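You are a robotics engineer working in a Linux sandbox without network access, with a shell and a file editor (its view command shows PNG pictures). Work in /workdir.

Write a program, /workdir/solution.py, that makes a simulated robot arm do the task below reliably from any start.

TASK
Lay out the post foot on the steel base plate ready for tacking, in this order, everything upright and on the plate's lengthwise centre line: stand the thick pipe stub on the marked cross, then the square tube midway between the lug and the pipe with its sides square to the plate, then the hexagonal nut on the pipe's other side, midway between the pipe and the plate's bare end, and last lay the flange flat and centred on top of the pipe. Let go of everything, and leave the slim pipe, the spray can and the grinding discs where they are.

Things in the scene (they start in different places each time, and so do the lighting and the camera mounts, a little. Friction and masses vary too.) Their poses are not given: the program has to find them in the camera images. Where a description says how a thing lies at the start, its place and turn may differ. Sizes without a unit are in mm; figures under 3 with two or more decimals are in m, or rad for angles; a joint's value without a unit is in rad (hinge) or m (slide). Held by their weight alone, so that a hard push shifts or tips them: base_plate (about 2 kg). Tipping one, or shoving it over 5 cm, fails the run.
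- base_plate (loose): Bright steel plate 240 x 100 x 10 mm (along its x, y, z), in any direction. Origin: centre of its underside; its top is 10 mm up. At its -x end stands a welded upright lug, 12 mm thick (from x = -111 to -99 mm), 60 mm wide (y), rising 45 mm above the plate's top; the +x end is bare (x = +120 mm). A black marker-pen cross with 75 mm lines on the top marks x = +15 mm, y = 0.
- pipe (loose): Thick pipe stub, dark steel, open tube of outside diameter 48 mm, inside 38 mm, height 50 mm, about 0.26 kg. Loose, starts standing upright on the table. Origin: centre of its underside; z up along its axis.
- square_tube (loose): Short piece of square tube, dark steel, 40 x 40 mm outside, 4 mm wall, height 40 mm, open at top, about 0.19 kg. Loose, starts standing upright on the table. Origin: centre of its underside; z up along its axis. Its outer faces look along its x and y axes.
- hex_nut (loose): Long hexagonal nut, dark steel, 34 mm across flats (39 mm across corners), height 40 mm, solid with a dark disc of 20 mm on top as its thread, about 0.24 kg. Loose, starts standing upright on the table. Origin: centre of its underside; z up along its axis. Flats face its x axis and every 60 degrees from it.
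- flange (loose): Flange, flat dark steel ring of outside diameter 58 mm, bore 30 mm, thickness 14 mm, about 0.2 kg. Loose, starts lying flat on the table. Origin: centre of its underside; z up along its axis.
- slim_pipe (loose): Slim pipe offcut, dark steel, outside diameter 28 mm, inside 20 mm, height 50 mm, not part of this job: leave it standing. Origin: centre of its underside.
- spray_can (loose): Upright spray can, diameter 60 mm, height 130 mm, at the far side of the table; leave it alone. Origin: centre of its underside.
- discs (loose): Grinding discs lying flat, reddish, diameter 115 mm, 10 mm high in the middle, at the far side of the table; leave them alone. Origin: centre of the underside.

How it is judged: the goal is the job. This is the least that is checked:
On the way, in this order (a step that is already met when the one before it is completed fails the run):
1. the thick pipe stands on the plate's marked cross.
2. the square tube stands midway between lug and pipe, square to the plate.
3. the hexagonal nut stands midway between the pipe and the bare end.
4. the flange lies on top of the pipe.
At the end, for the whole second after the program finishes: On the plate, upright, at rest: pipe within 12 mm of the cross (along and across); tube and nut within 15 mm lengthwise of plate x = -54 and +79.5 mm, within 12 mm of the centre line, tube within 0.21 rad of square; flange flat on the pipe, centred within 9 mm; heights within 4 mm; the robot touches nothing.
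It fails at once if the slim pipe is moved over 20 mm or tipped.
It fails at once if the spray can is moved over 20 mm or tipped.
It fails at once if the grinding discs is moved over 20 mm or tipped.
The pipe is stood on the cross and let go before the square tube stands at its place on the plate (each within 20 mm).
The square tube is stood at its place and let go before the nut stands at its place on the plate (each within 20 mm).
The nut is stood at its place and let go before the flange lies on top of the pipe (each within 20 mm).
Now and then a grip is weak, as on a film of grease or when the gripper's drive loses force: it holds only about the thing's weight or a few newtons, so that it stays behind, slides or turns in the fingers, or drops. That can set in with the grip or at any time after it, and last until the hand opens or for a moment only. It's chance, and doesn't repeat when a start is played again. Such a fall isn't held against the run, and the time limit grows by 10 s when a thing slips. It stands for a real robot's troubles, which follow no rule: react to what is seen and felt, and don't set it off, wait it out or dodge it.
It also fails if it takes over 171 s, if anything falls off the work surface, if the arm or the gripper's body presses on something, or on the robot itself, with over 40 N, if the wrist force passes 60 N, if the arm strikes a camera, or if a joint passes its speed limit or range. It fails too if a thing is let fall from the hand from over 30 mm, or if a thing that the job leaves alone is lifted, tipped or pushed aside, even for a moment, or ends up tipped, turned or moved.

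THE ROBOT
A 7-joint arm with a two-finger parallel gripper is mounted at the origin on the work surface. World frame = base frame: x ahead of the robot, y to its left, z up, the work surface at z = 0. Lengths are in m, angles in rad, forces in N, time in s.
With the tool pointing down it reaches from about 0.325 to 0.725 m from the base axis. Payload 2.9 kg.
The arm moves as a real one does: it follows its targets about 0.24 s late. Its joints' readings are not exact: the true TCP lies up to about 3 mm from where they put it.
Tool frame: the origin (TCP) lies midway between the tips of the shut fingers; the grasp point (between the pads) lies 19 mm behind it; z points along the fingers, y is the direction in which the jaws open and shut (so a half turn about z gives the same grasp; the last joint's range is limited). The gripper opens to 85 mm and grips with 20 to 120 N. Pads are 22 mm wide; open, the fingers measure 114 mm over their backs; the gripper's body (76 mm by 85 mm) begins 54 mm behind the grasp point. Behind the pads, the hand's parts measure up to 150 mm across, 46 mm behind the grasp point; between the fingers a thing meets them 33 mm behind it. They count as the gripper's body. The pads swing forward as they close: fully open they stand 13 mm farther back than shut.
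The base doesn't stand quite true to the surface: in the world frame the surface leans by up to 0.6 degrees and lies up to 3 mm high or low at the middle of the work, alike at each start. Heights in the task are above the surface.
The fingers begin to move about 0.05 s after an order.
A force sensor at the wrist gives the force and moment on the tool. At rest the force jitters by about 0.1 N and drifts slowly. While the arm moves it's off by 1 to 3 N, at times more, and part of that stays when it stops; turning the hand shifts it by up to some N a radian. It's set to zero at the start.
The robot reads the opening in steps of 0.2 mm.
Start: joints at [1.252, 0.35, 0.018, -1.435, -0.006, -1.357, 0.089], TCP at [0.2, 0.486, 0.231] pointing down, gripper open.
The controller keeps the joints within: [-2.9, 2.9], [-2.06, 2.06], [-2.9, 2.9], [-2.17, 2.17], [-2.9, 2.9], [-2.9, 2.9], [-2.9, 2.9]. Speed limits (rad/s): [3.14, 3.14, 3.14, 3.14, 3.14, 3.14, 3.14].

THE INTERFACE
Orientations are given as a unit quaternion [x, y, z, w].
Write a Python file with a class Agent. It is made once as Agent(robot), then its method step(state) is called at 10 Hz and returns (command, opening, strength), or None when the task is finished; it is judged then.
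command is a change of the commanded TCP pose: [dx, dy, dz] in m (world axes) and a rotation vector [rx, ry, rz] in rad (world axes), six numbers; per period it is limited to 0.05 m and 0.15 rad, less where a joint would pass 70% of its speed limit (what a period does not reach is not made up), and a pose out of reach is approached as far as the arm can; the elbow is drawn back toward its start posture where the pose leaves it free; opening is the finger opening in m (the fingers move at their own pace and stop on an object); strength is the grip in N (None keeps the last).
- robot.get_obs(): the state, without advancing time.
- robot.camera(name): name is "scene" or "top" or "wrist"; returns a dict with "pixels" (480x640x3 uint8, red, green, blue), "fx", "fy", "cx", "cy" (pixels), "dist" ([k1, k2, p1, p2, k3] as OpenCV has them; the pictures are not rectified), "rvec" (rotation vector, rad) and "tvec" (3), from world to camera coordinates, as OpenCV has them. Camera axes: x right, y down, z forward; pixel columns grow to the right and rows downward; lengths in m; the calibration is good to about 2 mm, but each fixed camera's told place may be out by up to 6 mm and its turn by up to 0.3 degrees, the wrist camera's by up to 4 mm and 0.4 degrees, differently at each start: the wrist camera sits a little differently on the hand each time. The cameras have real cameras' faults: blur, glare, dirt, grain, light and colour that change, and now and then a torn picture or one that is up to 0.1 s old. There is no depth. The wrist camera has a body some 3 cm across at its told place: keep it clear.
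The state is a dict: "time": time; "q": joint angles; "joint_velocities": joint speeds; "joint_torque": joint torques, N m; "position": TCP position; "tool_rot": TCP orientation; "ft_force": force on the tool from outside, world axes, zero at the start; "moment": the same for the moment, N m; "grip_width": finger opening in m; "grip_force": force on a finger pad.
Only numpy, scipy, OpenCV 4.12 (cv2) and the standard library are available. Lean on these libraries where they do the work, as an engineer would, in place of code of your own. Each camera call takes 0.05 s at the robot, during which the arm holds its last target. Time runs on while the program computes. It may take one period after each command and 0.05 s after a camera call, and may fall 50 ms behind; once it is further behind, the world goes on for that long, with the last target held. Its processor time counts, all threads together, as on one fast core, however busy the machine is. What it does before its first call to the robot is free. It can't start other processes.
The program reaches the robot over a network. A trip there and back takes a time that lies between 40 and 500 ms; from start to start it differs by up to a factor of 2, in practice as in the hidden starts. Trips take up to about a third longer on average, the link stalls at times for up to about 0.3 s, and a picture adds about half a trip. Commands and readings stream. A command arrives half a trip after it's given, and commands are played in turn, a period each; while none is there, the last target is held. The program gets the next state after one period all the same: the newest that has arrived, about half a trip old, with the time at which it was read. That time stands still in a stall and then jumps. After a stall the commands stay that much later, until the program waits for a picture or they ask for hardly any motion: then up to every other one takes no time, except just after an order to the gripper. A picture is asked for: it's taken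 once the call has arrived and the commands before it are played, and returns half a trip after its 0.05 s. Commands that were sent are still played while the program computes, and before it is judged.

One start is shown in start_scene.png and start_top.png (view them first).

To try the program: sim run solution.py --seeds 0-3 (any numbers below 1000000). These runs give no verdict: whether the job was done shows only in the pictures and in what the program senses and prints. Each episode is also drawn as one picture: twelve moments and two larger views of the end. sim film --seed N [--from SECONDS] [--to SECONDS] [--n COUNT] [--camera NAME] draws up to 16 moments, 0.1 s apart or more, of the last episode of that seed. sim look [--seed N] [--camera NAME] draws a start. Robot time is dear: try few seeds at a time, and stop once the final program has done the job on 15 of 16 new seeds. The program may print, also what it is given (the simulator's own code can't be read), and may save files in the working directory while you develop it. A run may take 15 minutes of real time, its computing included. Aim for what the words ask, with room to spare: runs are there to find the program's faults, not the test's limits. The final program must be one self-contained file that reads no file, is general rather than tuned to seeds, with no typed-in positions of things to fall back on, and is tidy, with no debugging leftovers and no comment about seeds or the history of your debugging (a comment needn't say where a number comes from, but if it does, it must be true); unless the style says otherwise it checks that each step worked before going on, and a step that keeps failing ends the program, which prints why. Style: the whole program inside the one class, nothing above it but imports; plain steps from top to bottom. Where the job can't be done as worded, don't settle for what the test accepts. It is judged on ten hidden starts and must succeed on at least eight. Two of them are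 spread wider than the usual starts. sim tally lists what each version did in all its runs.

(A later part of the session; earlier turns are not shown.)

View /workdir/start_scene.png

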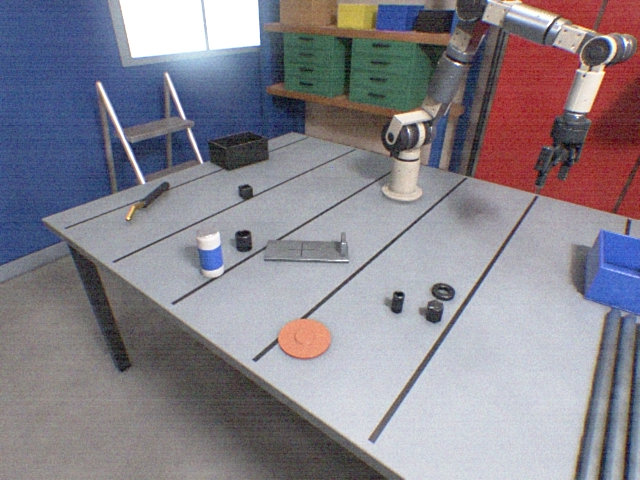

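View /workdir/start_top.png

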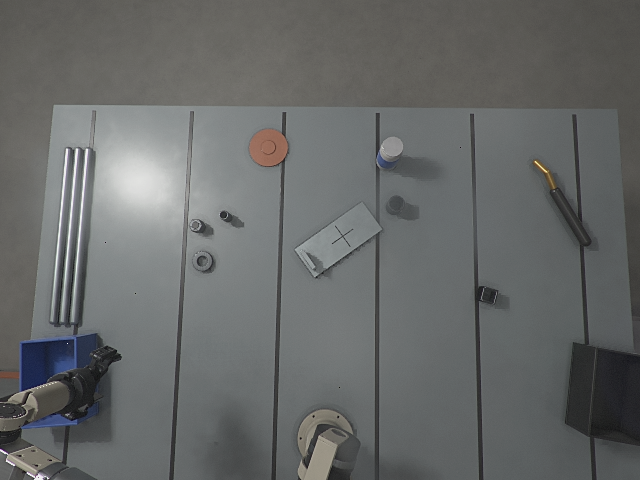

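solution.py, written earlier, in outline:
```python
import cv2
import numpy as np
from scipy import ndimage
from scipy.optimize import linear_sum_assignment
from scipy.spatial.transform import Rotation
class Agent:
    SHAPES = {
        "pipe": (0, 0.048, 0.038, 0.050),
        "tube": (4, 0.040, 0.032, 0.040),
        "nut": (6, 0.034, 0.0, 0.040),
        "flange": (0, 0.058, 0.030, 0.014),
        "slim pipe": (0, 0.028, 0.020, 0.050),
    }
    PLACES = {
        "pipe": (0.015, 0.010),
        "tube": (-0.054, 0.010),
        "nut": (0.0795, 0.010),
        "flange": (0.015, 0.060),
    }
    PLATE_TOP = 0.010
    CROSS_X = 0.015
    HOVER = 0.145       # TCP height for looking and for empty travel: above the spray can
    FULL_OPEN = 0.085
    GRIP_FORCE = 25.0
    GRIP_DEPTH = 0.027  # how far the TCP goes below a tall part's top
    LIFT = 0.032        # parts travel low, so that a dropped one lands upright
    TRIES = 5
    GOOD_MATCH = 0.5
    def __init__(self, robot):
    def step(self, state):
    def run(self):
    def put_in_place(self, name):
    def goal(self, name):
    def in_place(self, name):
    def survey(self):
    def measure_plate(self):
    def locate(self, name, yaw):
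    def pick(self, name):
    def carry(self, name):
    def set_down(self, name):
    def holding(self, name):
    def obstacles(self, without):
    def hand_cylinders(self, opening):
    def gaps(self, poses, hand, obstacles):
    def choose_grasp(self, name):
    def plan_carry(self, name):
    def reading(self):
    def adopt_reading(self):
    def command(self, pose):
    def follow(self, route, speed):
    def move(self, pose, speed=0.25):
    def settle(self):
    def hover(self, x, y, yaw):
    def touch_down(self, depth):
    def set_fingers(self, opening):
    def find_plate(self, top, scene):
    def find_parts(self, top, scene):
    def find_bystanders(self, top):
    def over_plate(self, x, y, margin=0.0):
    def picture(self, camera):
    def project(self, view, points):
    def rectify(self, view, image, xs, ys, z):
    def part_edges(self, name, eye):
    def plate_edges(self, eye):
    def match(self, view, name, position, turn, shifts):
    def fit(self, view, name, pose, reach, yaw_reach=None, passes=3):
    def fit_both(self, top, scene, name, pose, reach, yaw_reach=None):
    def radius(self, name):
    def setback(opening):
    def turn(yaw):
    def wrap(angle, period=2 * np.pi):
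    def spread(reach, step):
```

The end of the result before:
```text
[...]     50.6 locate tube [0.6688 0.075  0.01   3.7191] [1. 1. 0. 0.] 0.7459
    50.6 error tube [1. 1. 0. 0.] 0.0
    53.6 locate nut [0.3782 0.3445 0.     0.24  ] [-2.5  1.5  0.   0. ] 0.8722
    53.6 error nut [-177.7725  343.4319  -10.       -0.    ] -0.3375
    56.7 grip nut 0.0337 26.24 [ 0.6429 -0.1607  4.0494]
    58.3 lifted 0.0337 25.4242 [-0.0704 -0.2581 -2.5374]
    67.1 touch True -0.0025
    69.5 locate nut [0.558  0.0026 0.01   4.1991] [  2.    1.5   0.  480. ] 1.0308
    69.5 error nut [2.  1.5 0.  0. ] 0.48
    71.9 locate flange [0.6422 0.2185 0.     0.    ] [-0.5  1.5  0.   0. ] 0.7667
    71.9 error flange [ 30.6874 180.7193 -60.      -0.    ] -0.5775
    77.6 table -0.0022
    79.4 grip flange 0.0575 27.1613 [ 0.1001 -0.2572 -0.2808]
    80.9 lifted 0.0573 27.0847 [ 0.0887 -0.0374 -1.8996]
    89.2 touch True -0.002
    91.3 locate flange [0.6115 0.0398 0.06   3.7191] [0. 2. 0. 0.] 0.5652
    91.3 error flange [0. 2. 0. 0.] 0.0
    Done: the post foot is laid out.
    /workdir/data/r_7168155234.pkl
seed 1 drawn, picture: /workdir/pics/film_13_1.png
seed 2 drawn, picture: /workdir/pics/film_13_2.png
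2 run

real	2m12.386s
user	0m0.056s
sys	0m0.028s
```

```bash
cd /workdir; cat > dev/sheet.py <<'E'
import pickle,sys,cv2,numpy as np
T=[]
for s in sys.argv[1:]:
    log,p,notes=pickle.load(open(f'data/run{s}.pkl','rb'))
    for i,c in enumerate(p):
        if c['name']!='wrist':continue
        im=np.ascontiguousarray(c['pixels'][160:440,230:510,::-1]); im=np.clip(im*(190/np.percentile(im,95)),0,255).astype(np.uint8)
        cv2.putText(im,f"{s}:{i} t{c['st']['time']:.0f}",(2,14),0,.5,(0,255,255),1);T.append(im)
while len(T)%7:T.append(T[0]*0)
cv2.imwrite('m.png',np.vstack([np.hstack(T[i:i+7]) for i in range(0,len(T),7)]))
E
python3 dev/sheet.py 1 2
```

View /workdir/m.png

View /workdir/pics/film_13_1.png

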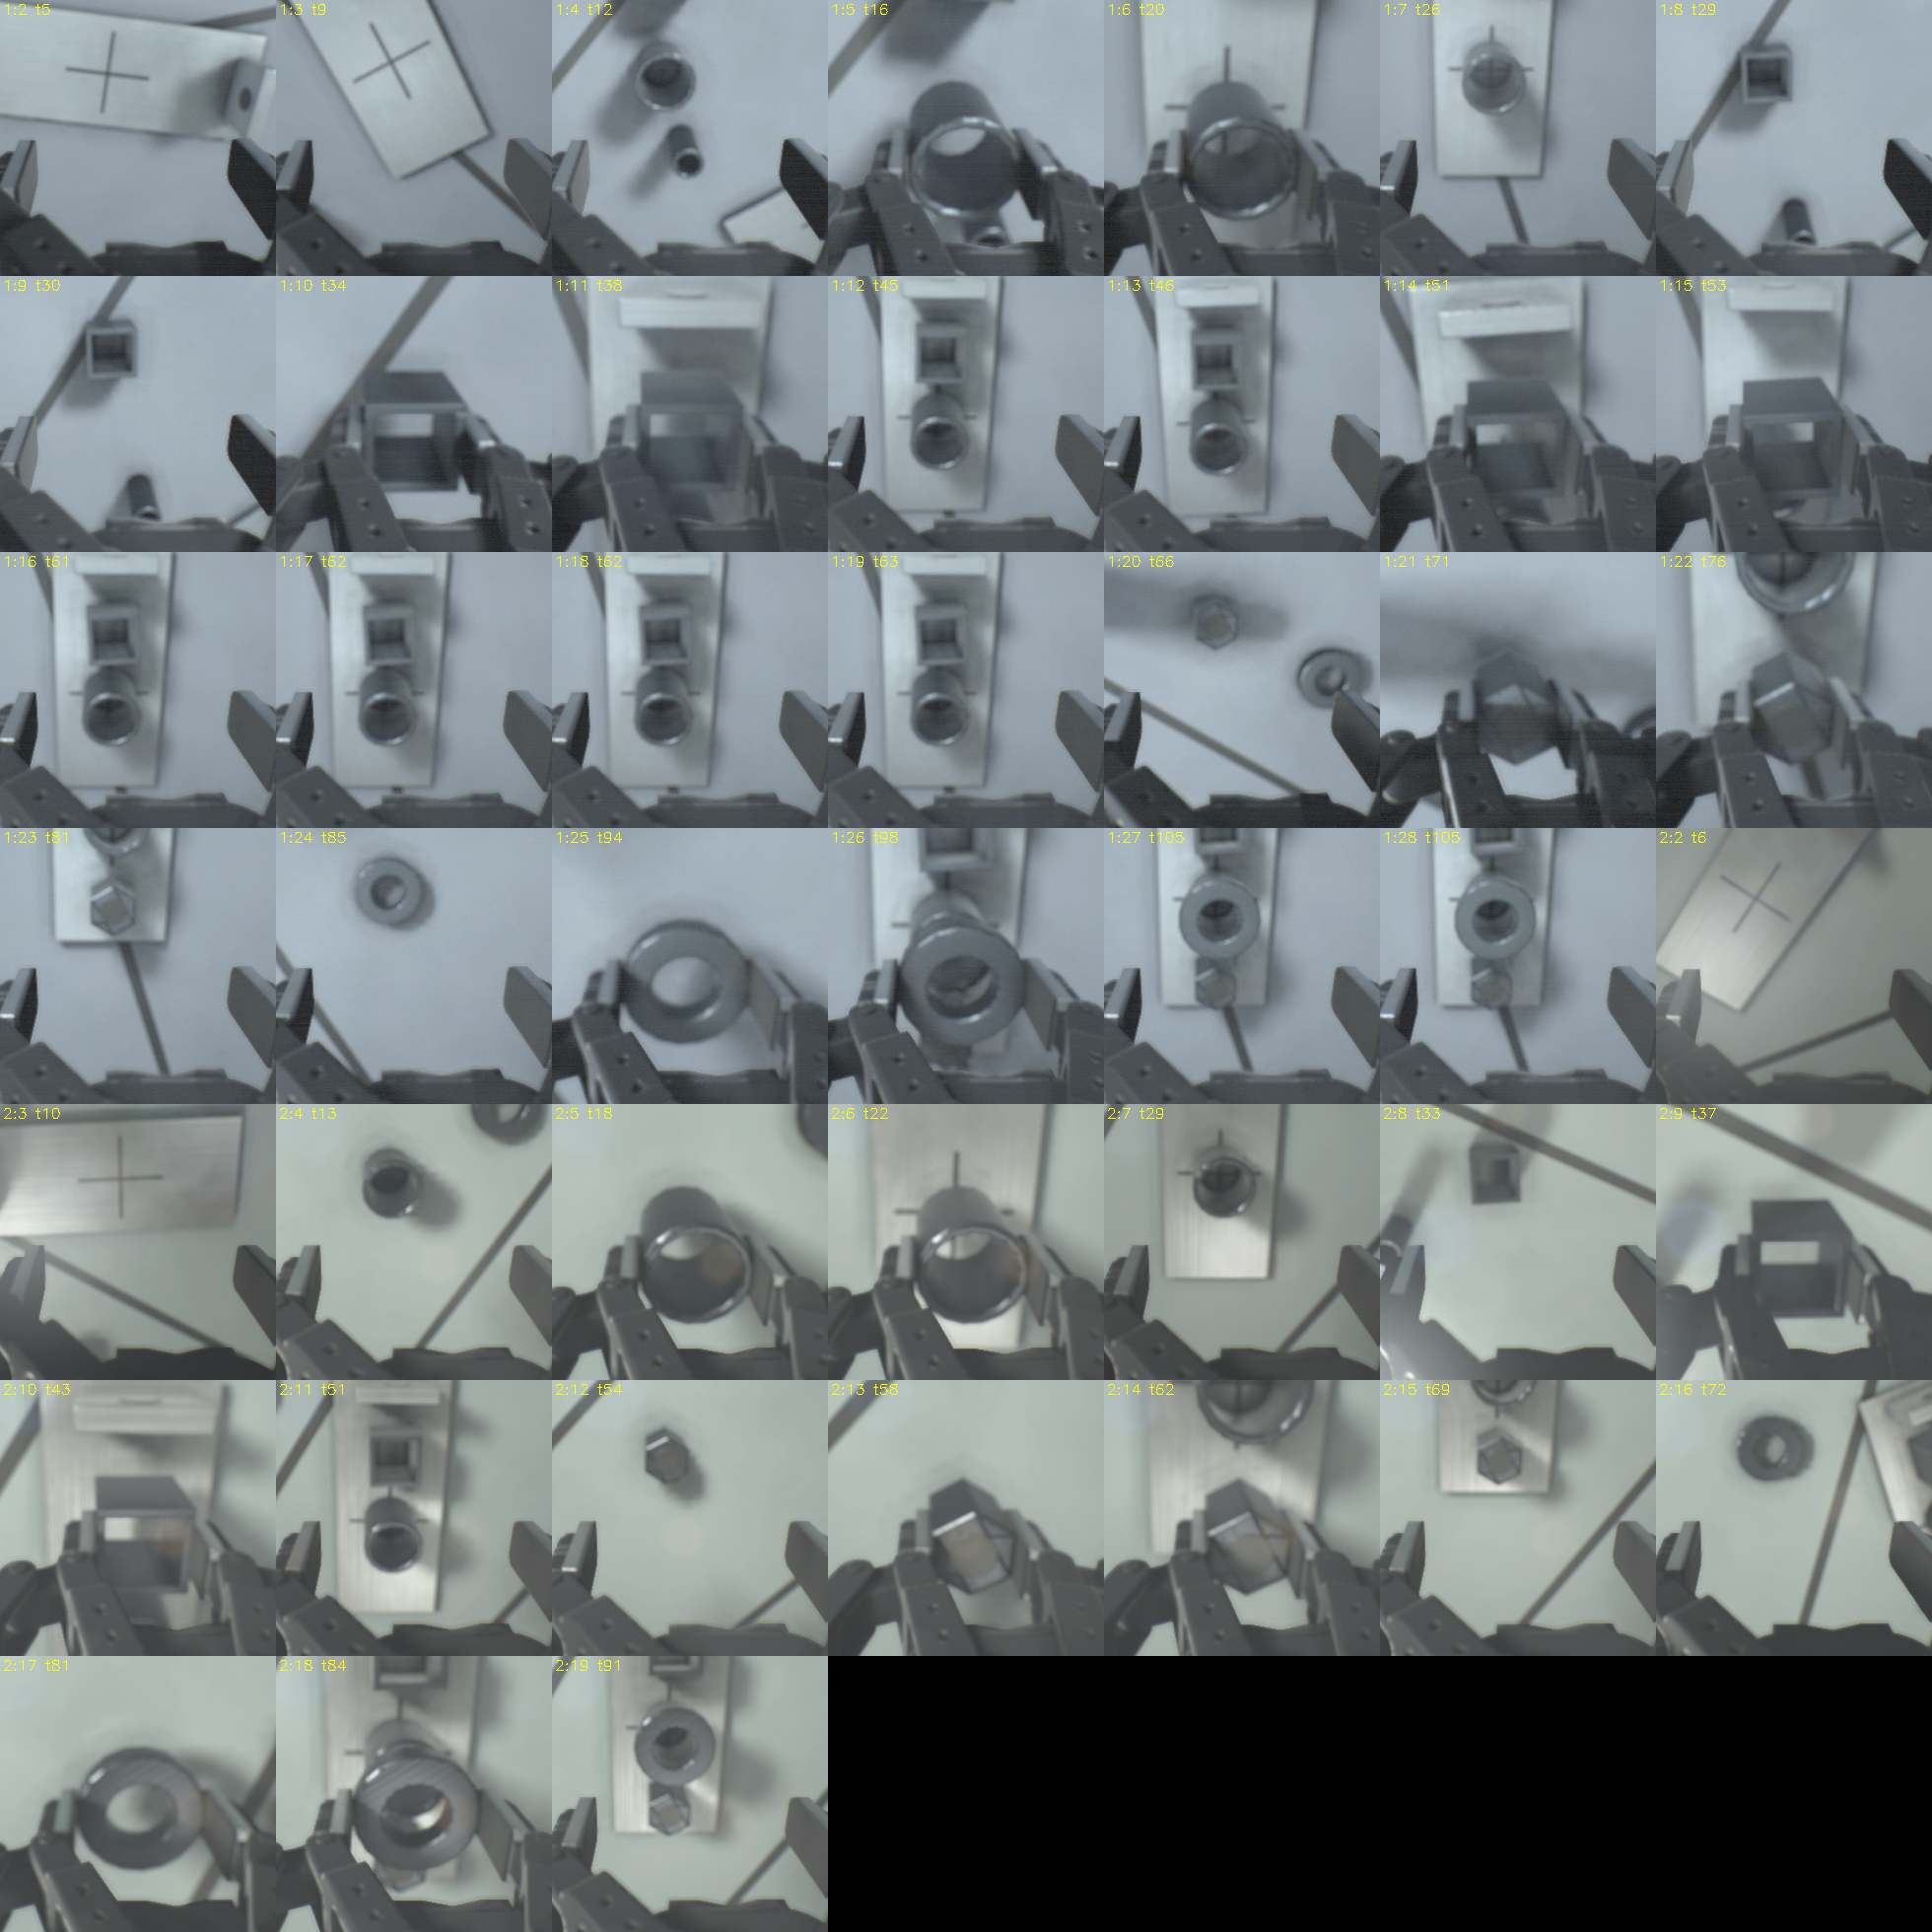

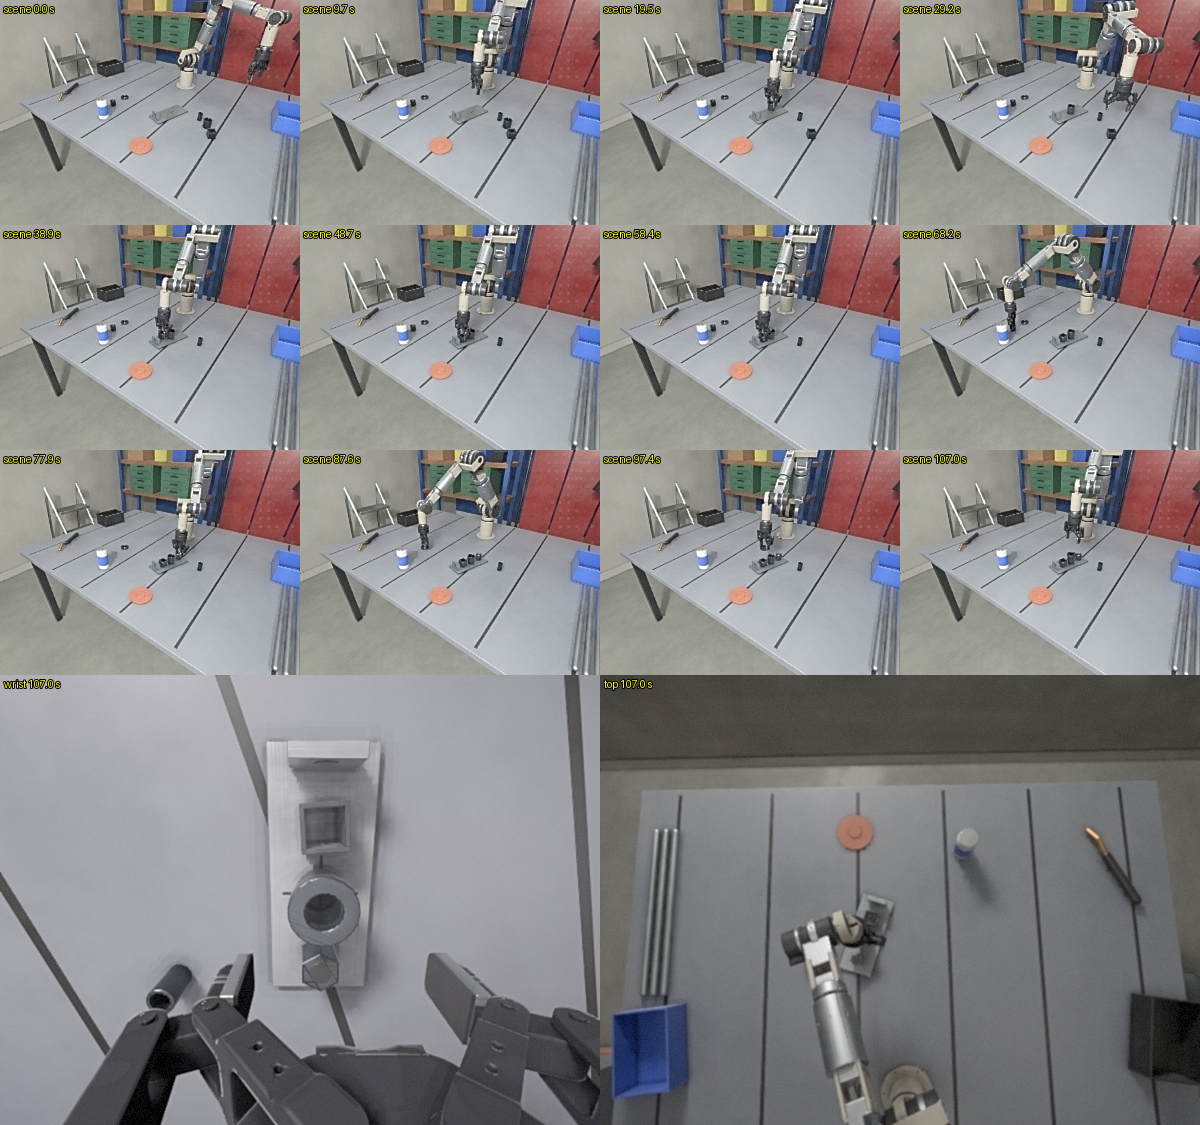

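```bash
cd /workdir; cat > dev/off.py <<'E'
import sys,pickle;sys.path.insert(0,'.')
import numpy as np,cv2
from solution import Agent
np.set_printoptions(precision=2,suppress=True,linewidth=200,legacy='1.25')
class R:
    def camera(s,n): return s.c
r=R();A=Agent(r);A.note=lambda *a:None
def view(c):
    r.c=c;A.hand=c.get('hand',np.zeros(4));A.camera_offset=c.get('off',np.zeros(3));return A.picture(c['name'])
def overlay(v,name,pose,half=50,z=3,turn=None):
    T=A.turn(pose[3]) if turn is None else turn;eye=T.T@(v['eye']-pose[:3])
    cx,cy=np.clip(A.project(v,pose[:3]+[0,0,.02])[0][0],half,[640-half,480-half]).astype(int)
    im=v['pixels'][cy-half:cy+half,cx-half:cx+half,::-1];im=np.clip(im*(220/np.percentile(im,98)),0,255).astype(np.uint8)
    im=cv2.resize(im,None,fx=z,fy=z,interpolation=cv2.INTER_CUBIC)
    for e in A.part_edges(name,eye):
        for a,b in zip(e[0],e[1]):
            p=(A.project(v,np.array([a,b])@T.T+pose[:3])[0]-[cx-half,cy-half]+.5)*z-.5
            cv2.line(im,tuple(p[0].round().astype(int).tolist()),tuple(p[1].round().astype(int).tolist()),(0,0,255),1)
    return im
def sheet(T,n=6):
    T=list(T)
    while len(T)%n:T.append(T[0]*0)
    cv2.imwrite('m.png',np.vstack([np.hstack(T[i:i+n]) for i in range(0,len(T),n)]))
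E
cat > dev/t2.py <<'E'
from off import *
T=[]
orig=A.part_edges
for s in sys.argv[1:]:
    log,p,notes=pickle.load(open(f'data/run{s}.pkl','rb'))
    for t,k,a in notes:
        if a[0]=='locate':
            v=view(p[k-1]);n=a[1];pose,sc=A.fit(v,n,a[2],.016)
            T.append(overlay(v,n,pose));g=[]
            for i in range(len(orig(n,v['eye']))):
                def pe(name,eye,i=i):
                    e=orig(name,eye)[i];return [(e[0],e[1],True)]
                A.part_edges=pe
                try:g.append(A.match(v,n,pose[:3],A.turn(pose[3]),np.zeros((1,3)))[0])
                except Exception:g.append(np.nan)
                A.part_edges=orig
            print(s,n,round(sc,2),np.array(g))
sheet(T)
E
python3 dev/t2.py 1 2
```

View /workdir/m.png

```text
1 pipe 0.64 [ 0.6  -0.36  0.74  0.59  0.    0.9 ]
1 pipe 0.7 [0.81 0.38 0.86 0.8  0.63 0.51]
1 tube 0.49 [-0.16 -1.06  0.34  0.91  0.09  1.09]
1 tube 0.51 [-0.16 -1.11  0.37  0.84  0.13  1.11]
1 tube 0.54 [0.36 0.03 0.62 0.44 1.18 0.18]
1 tube 0.55 [0.55 0.03 0.45 0.49 1.15 0.  ]
1 tube 0.47 [ 0.34 -0.    0.36  0.65  0.97  0.08]
1 tube 0.46 [ 0.31 -0.    0.34  0.66  0.99  0.12]
1 tube 0.46 [ 0.71 -0.96 -0.05  0.79  0.45  0.01]
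1 tube 0.51 [0.35 0.04 0.39 0.68 1.11 0.12]
1 nut 0.58 [0.96 0.3  0.23 0.52 0.92]
1 nut 0.68 [ 1.23  0.32  0.23 -0.87  1.35]
1 flange 0.75 [0.32 0.51 0.95 0.76 0.95 1.08]
1 flange 0.49 [ 0.44  0.22 -0.39  0.52  1.15  0.92]
1 flange 0.52 [ 0.44  0.07 -0.33  1.12  1.07  1.03]
2 pipe 0.72 [0.7  0.69 1.16 0.54 1.13 0.29]
2 pipe 0.63 [0.71 0.69 0.67 0.52 0.2  0.21]
2 tube 0.71 [ 1.1  -0.72  0.82  0.8   0.94  0.41]
2 tube 0.75 [ 0.67  1.09  0.38 -0.43  1.06  0.45]
2 nut 0.87 [0.68 0.14 1.02 1.06 1.19]
2 nut 1.03 [1.25 0.49 1.   0.82 1.19]
2 flange 0.77 [ 0.94  0.84  0.89  0.62  0.43 -0.22]
2 flange 0.57 [0.42 0.63 0.16 1.45 0.36 0.79]
```

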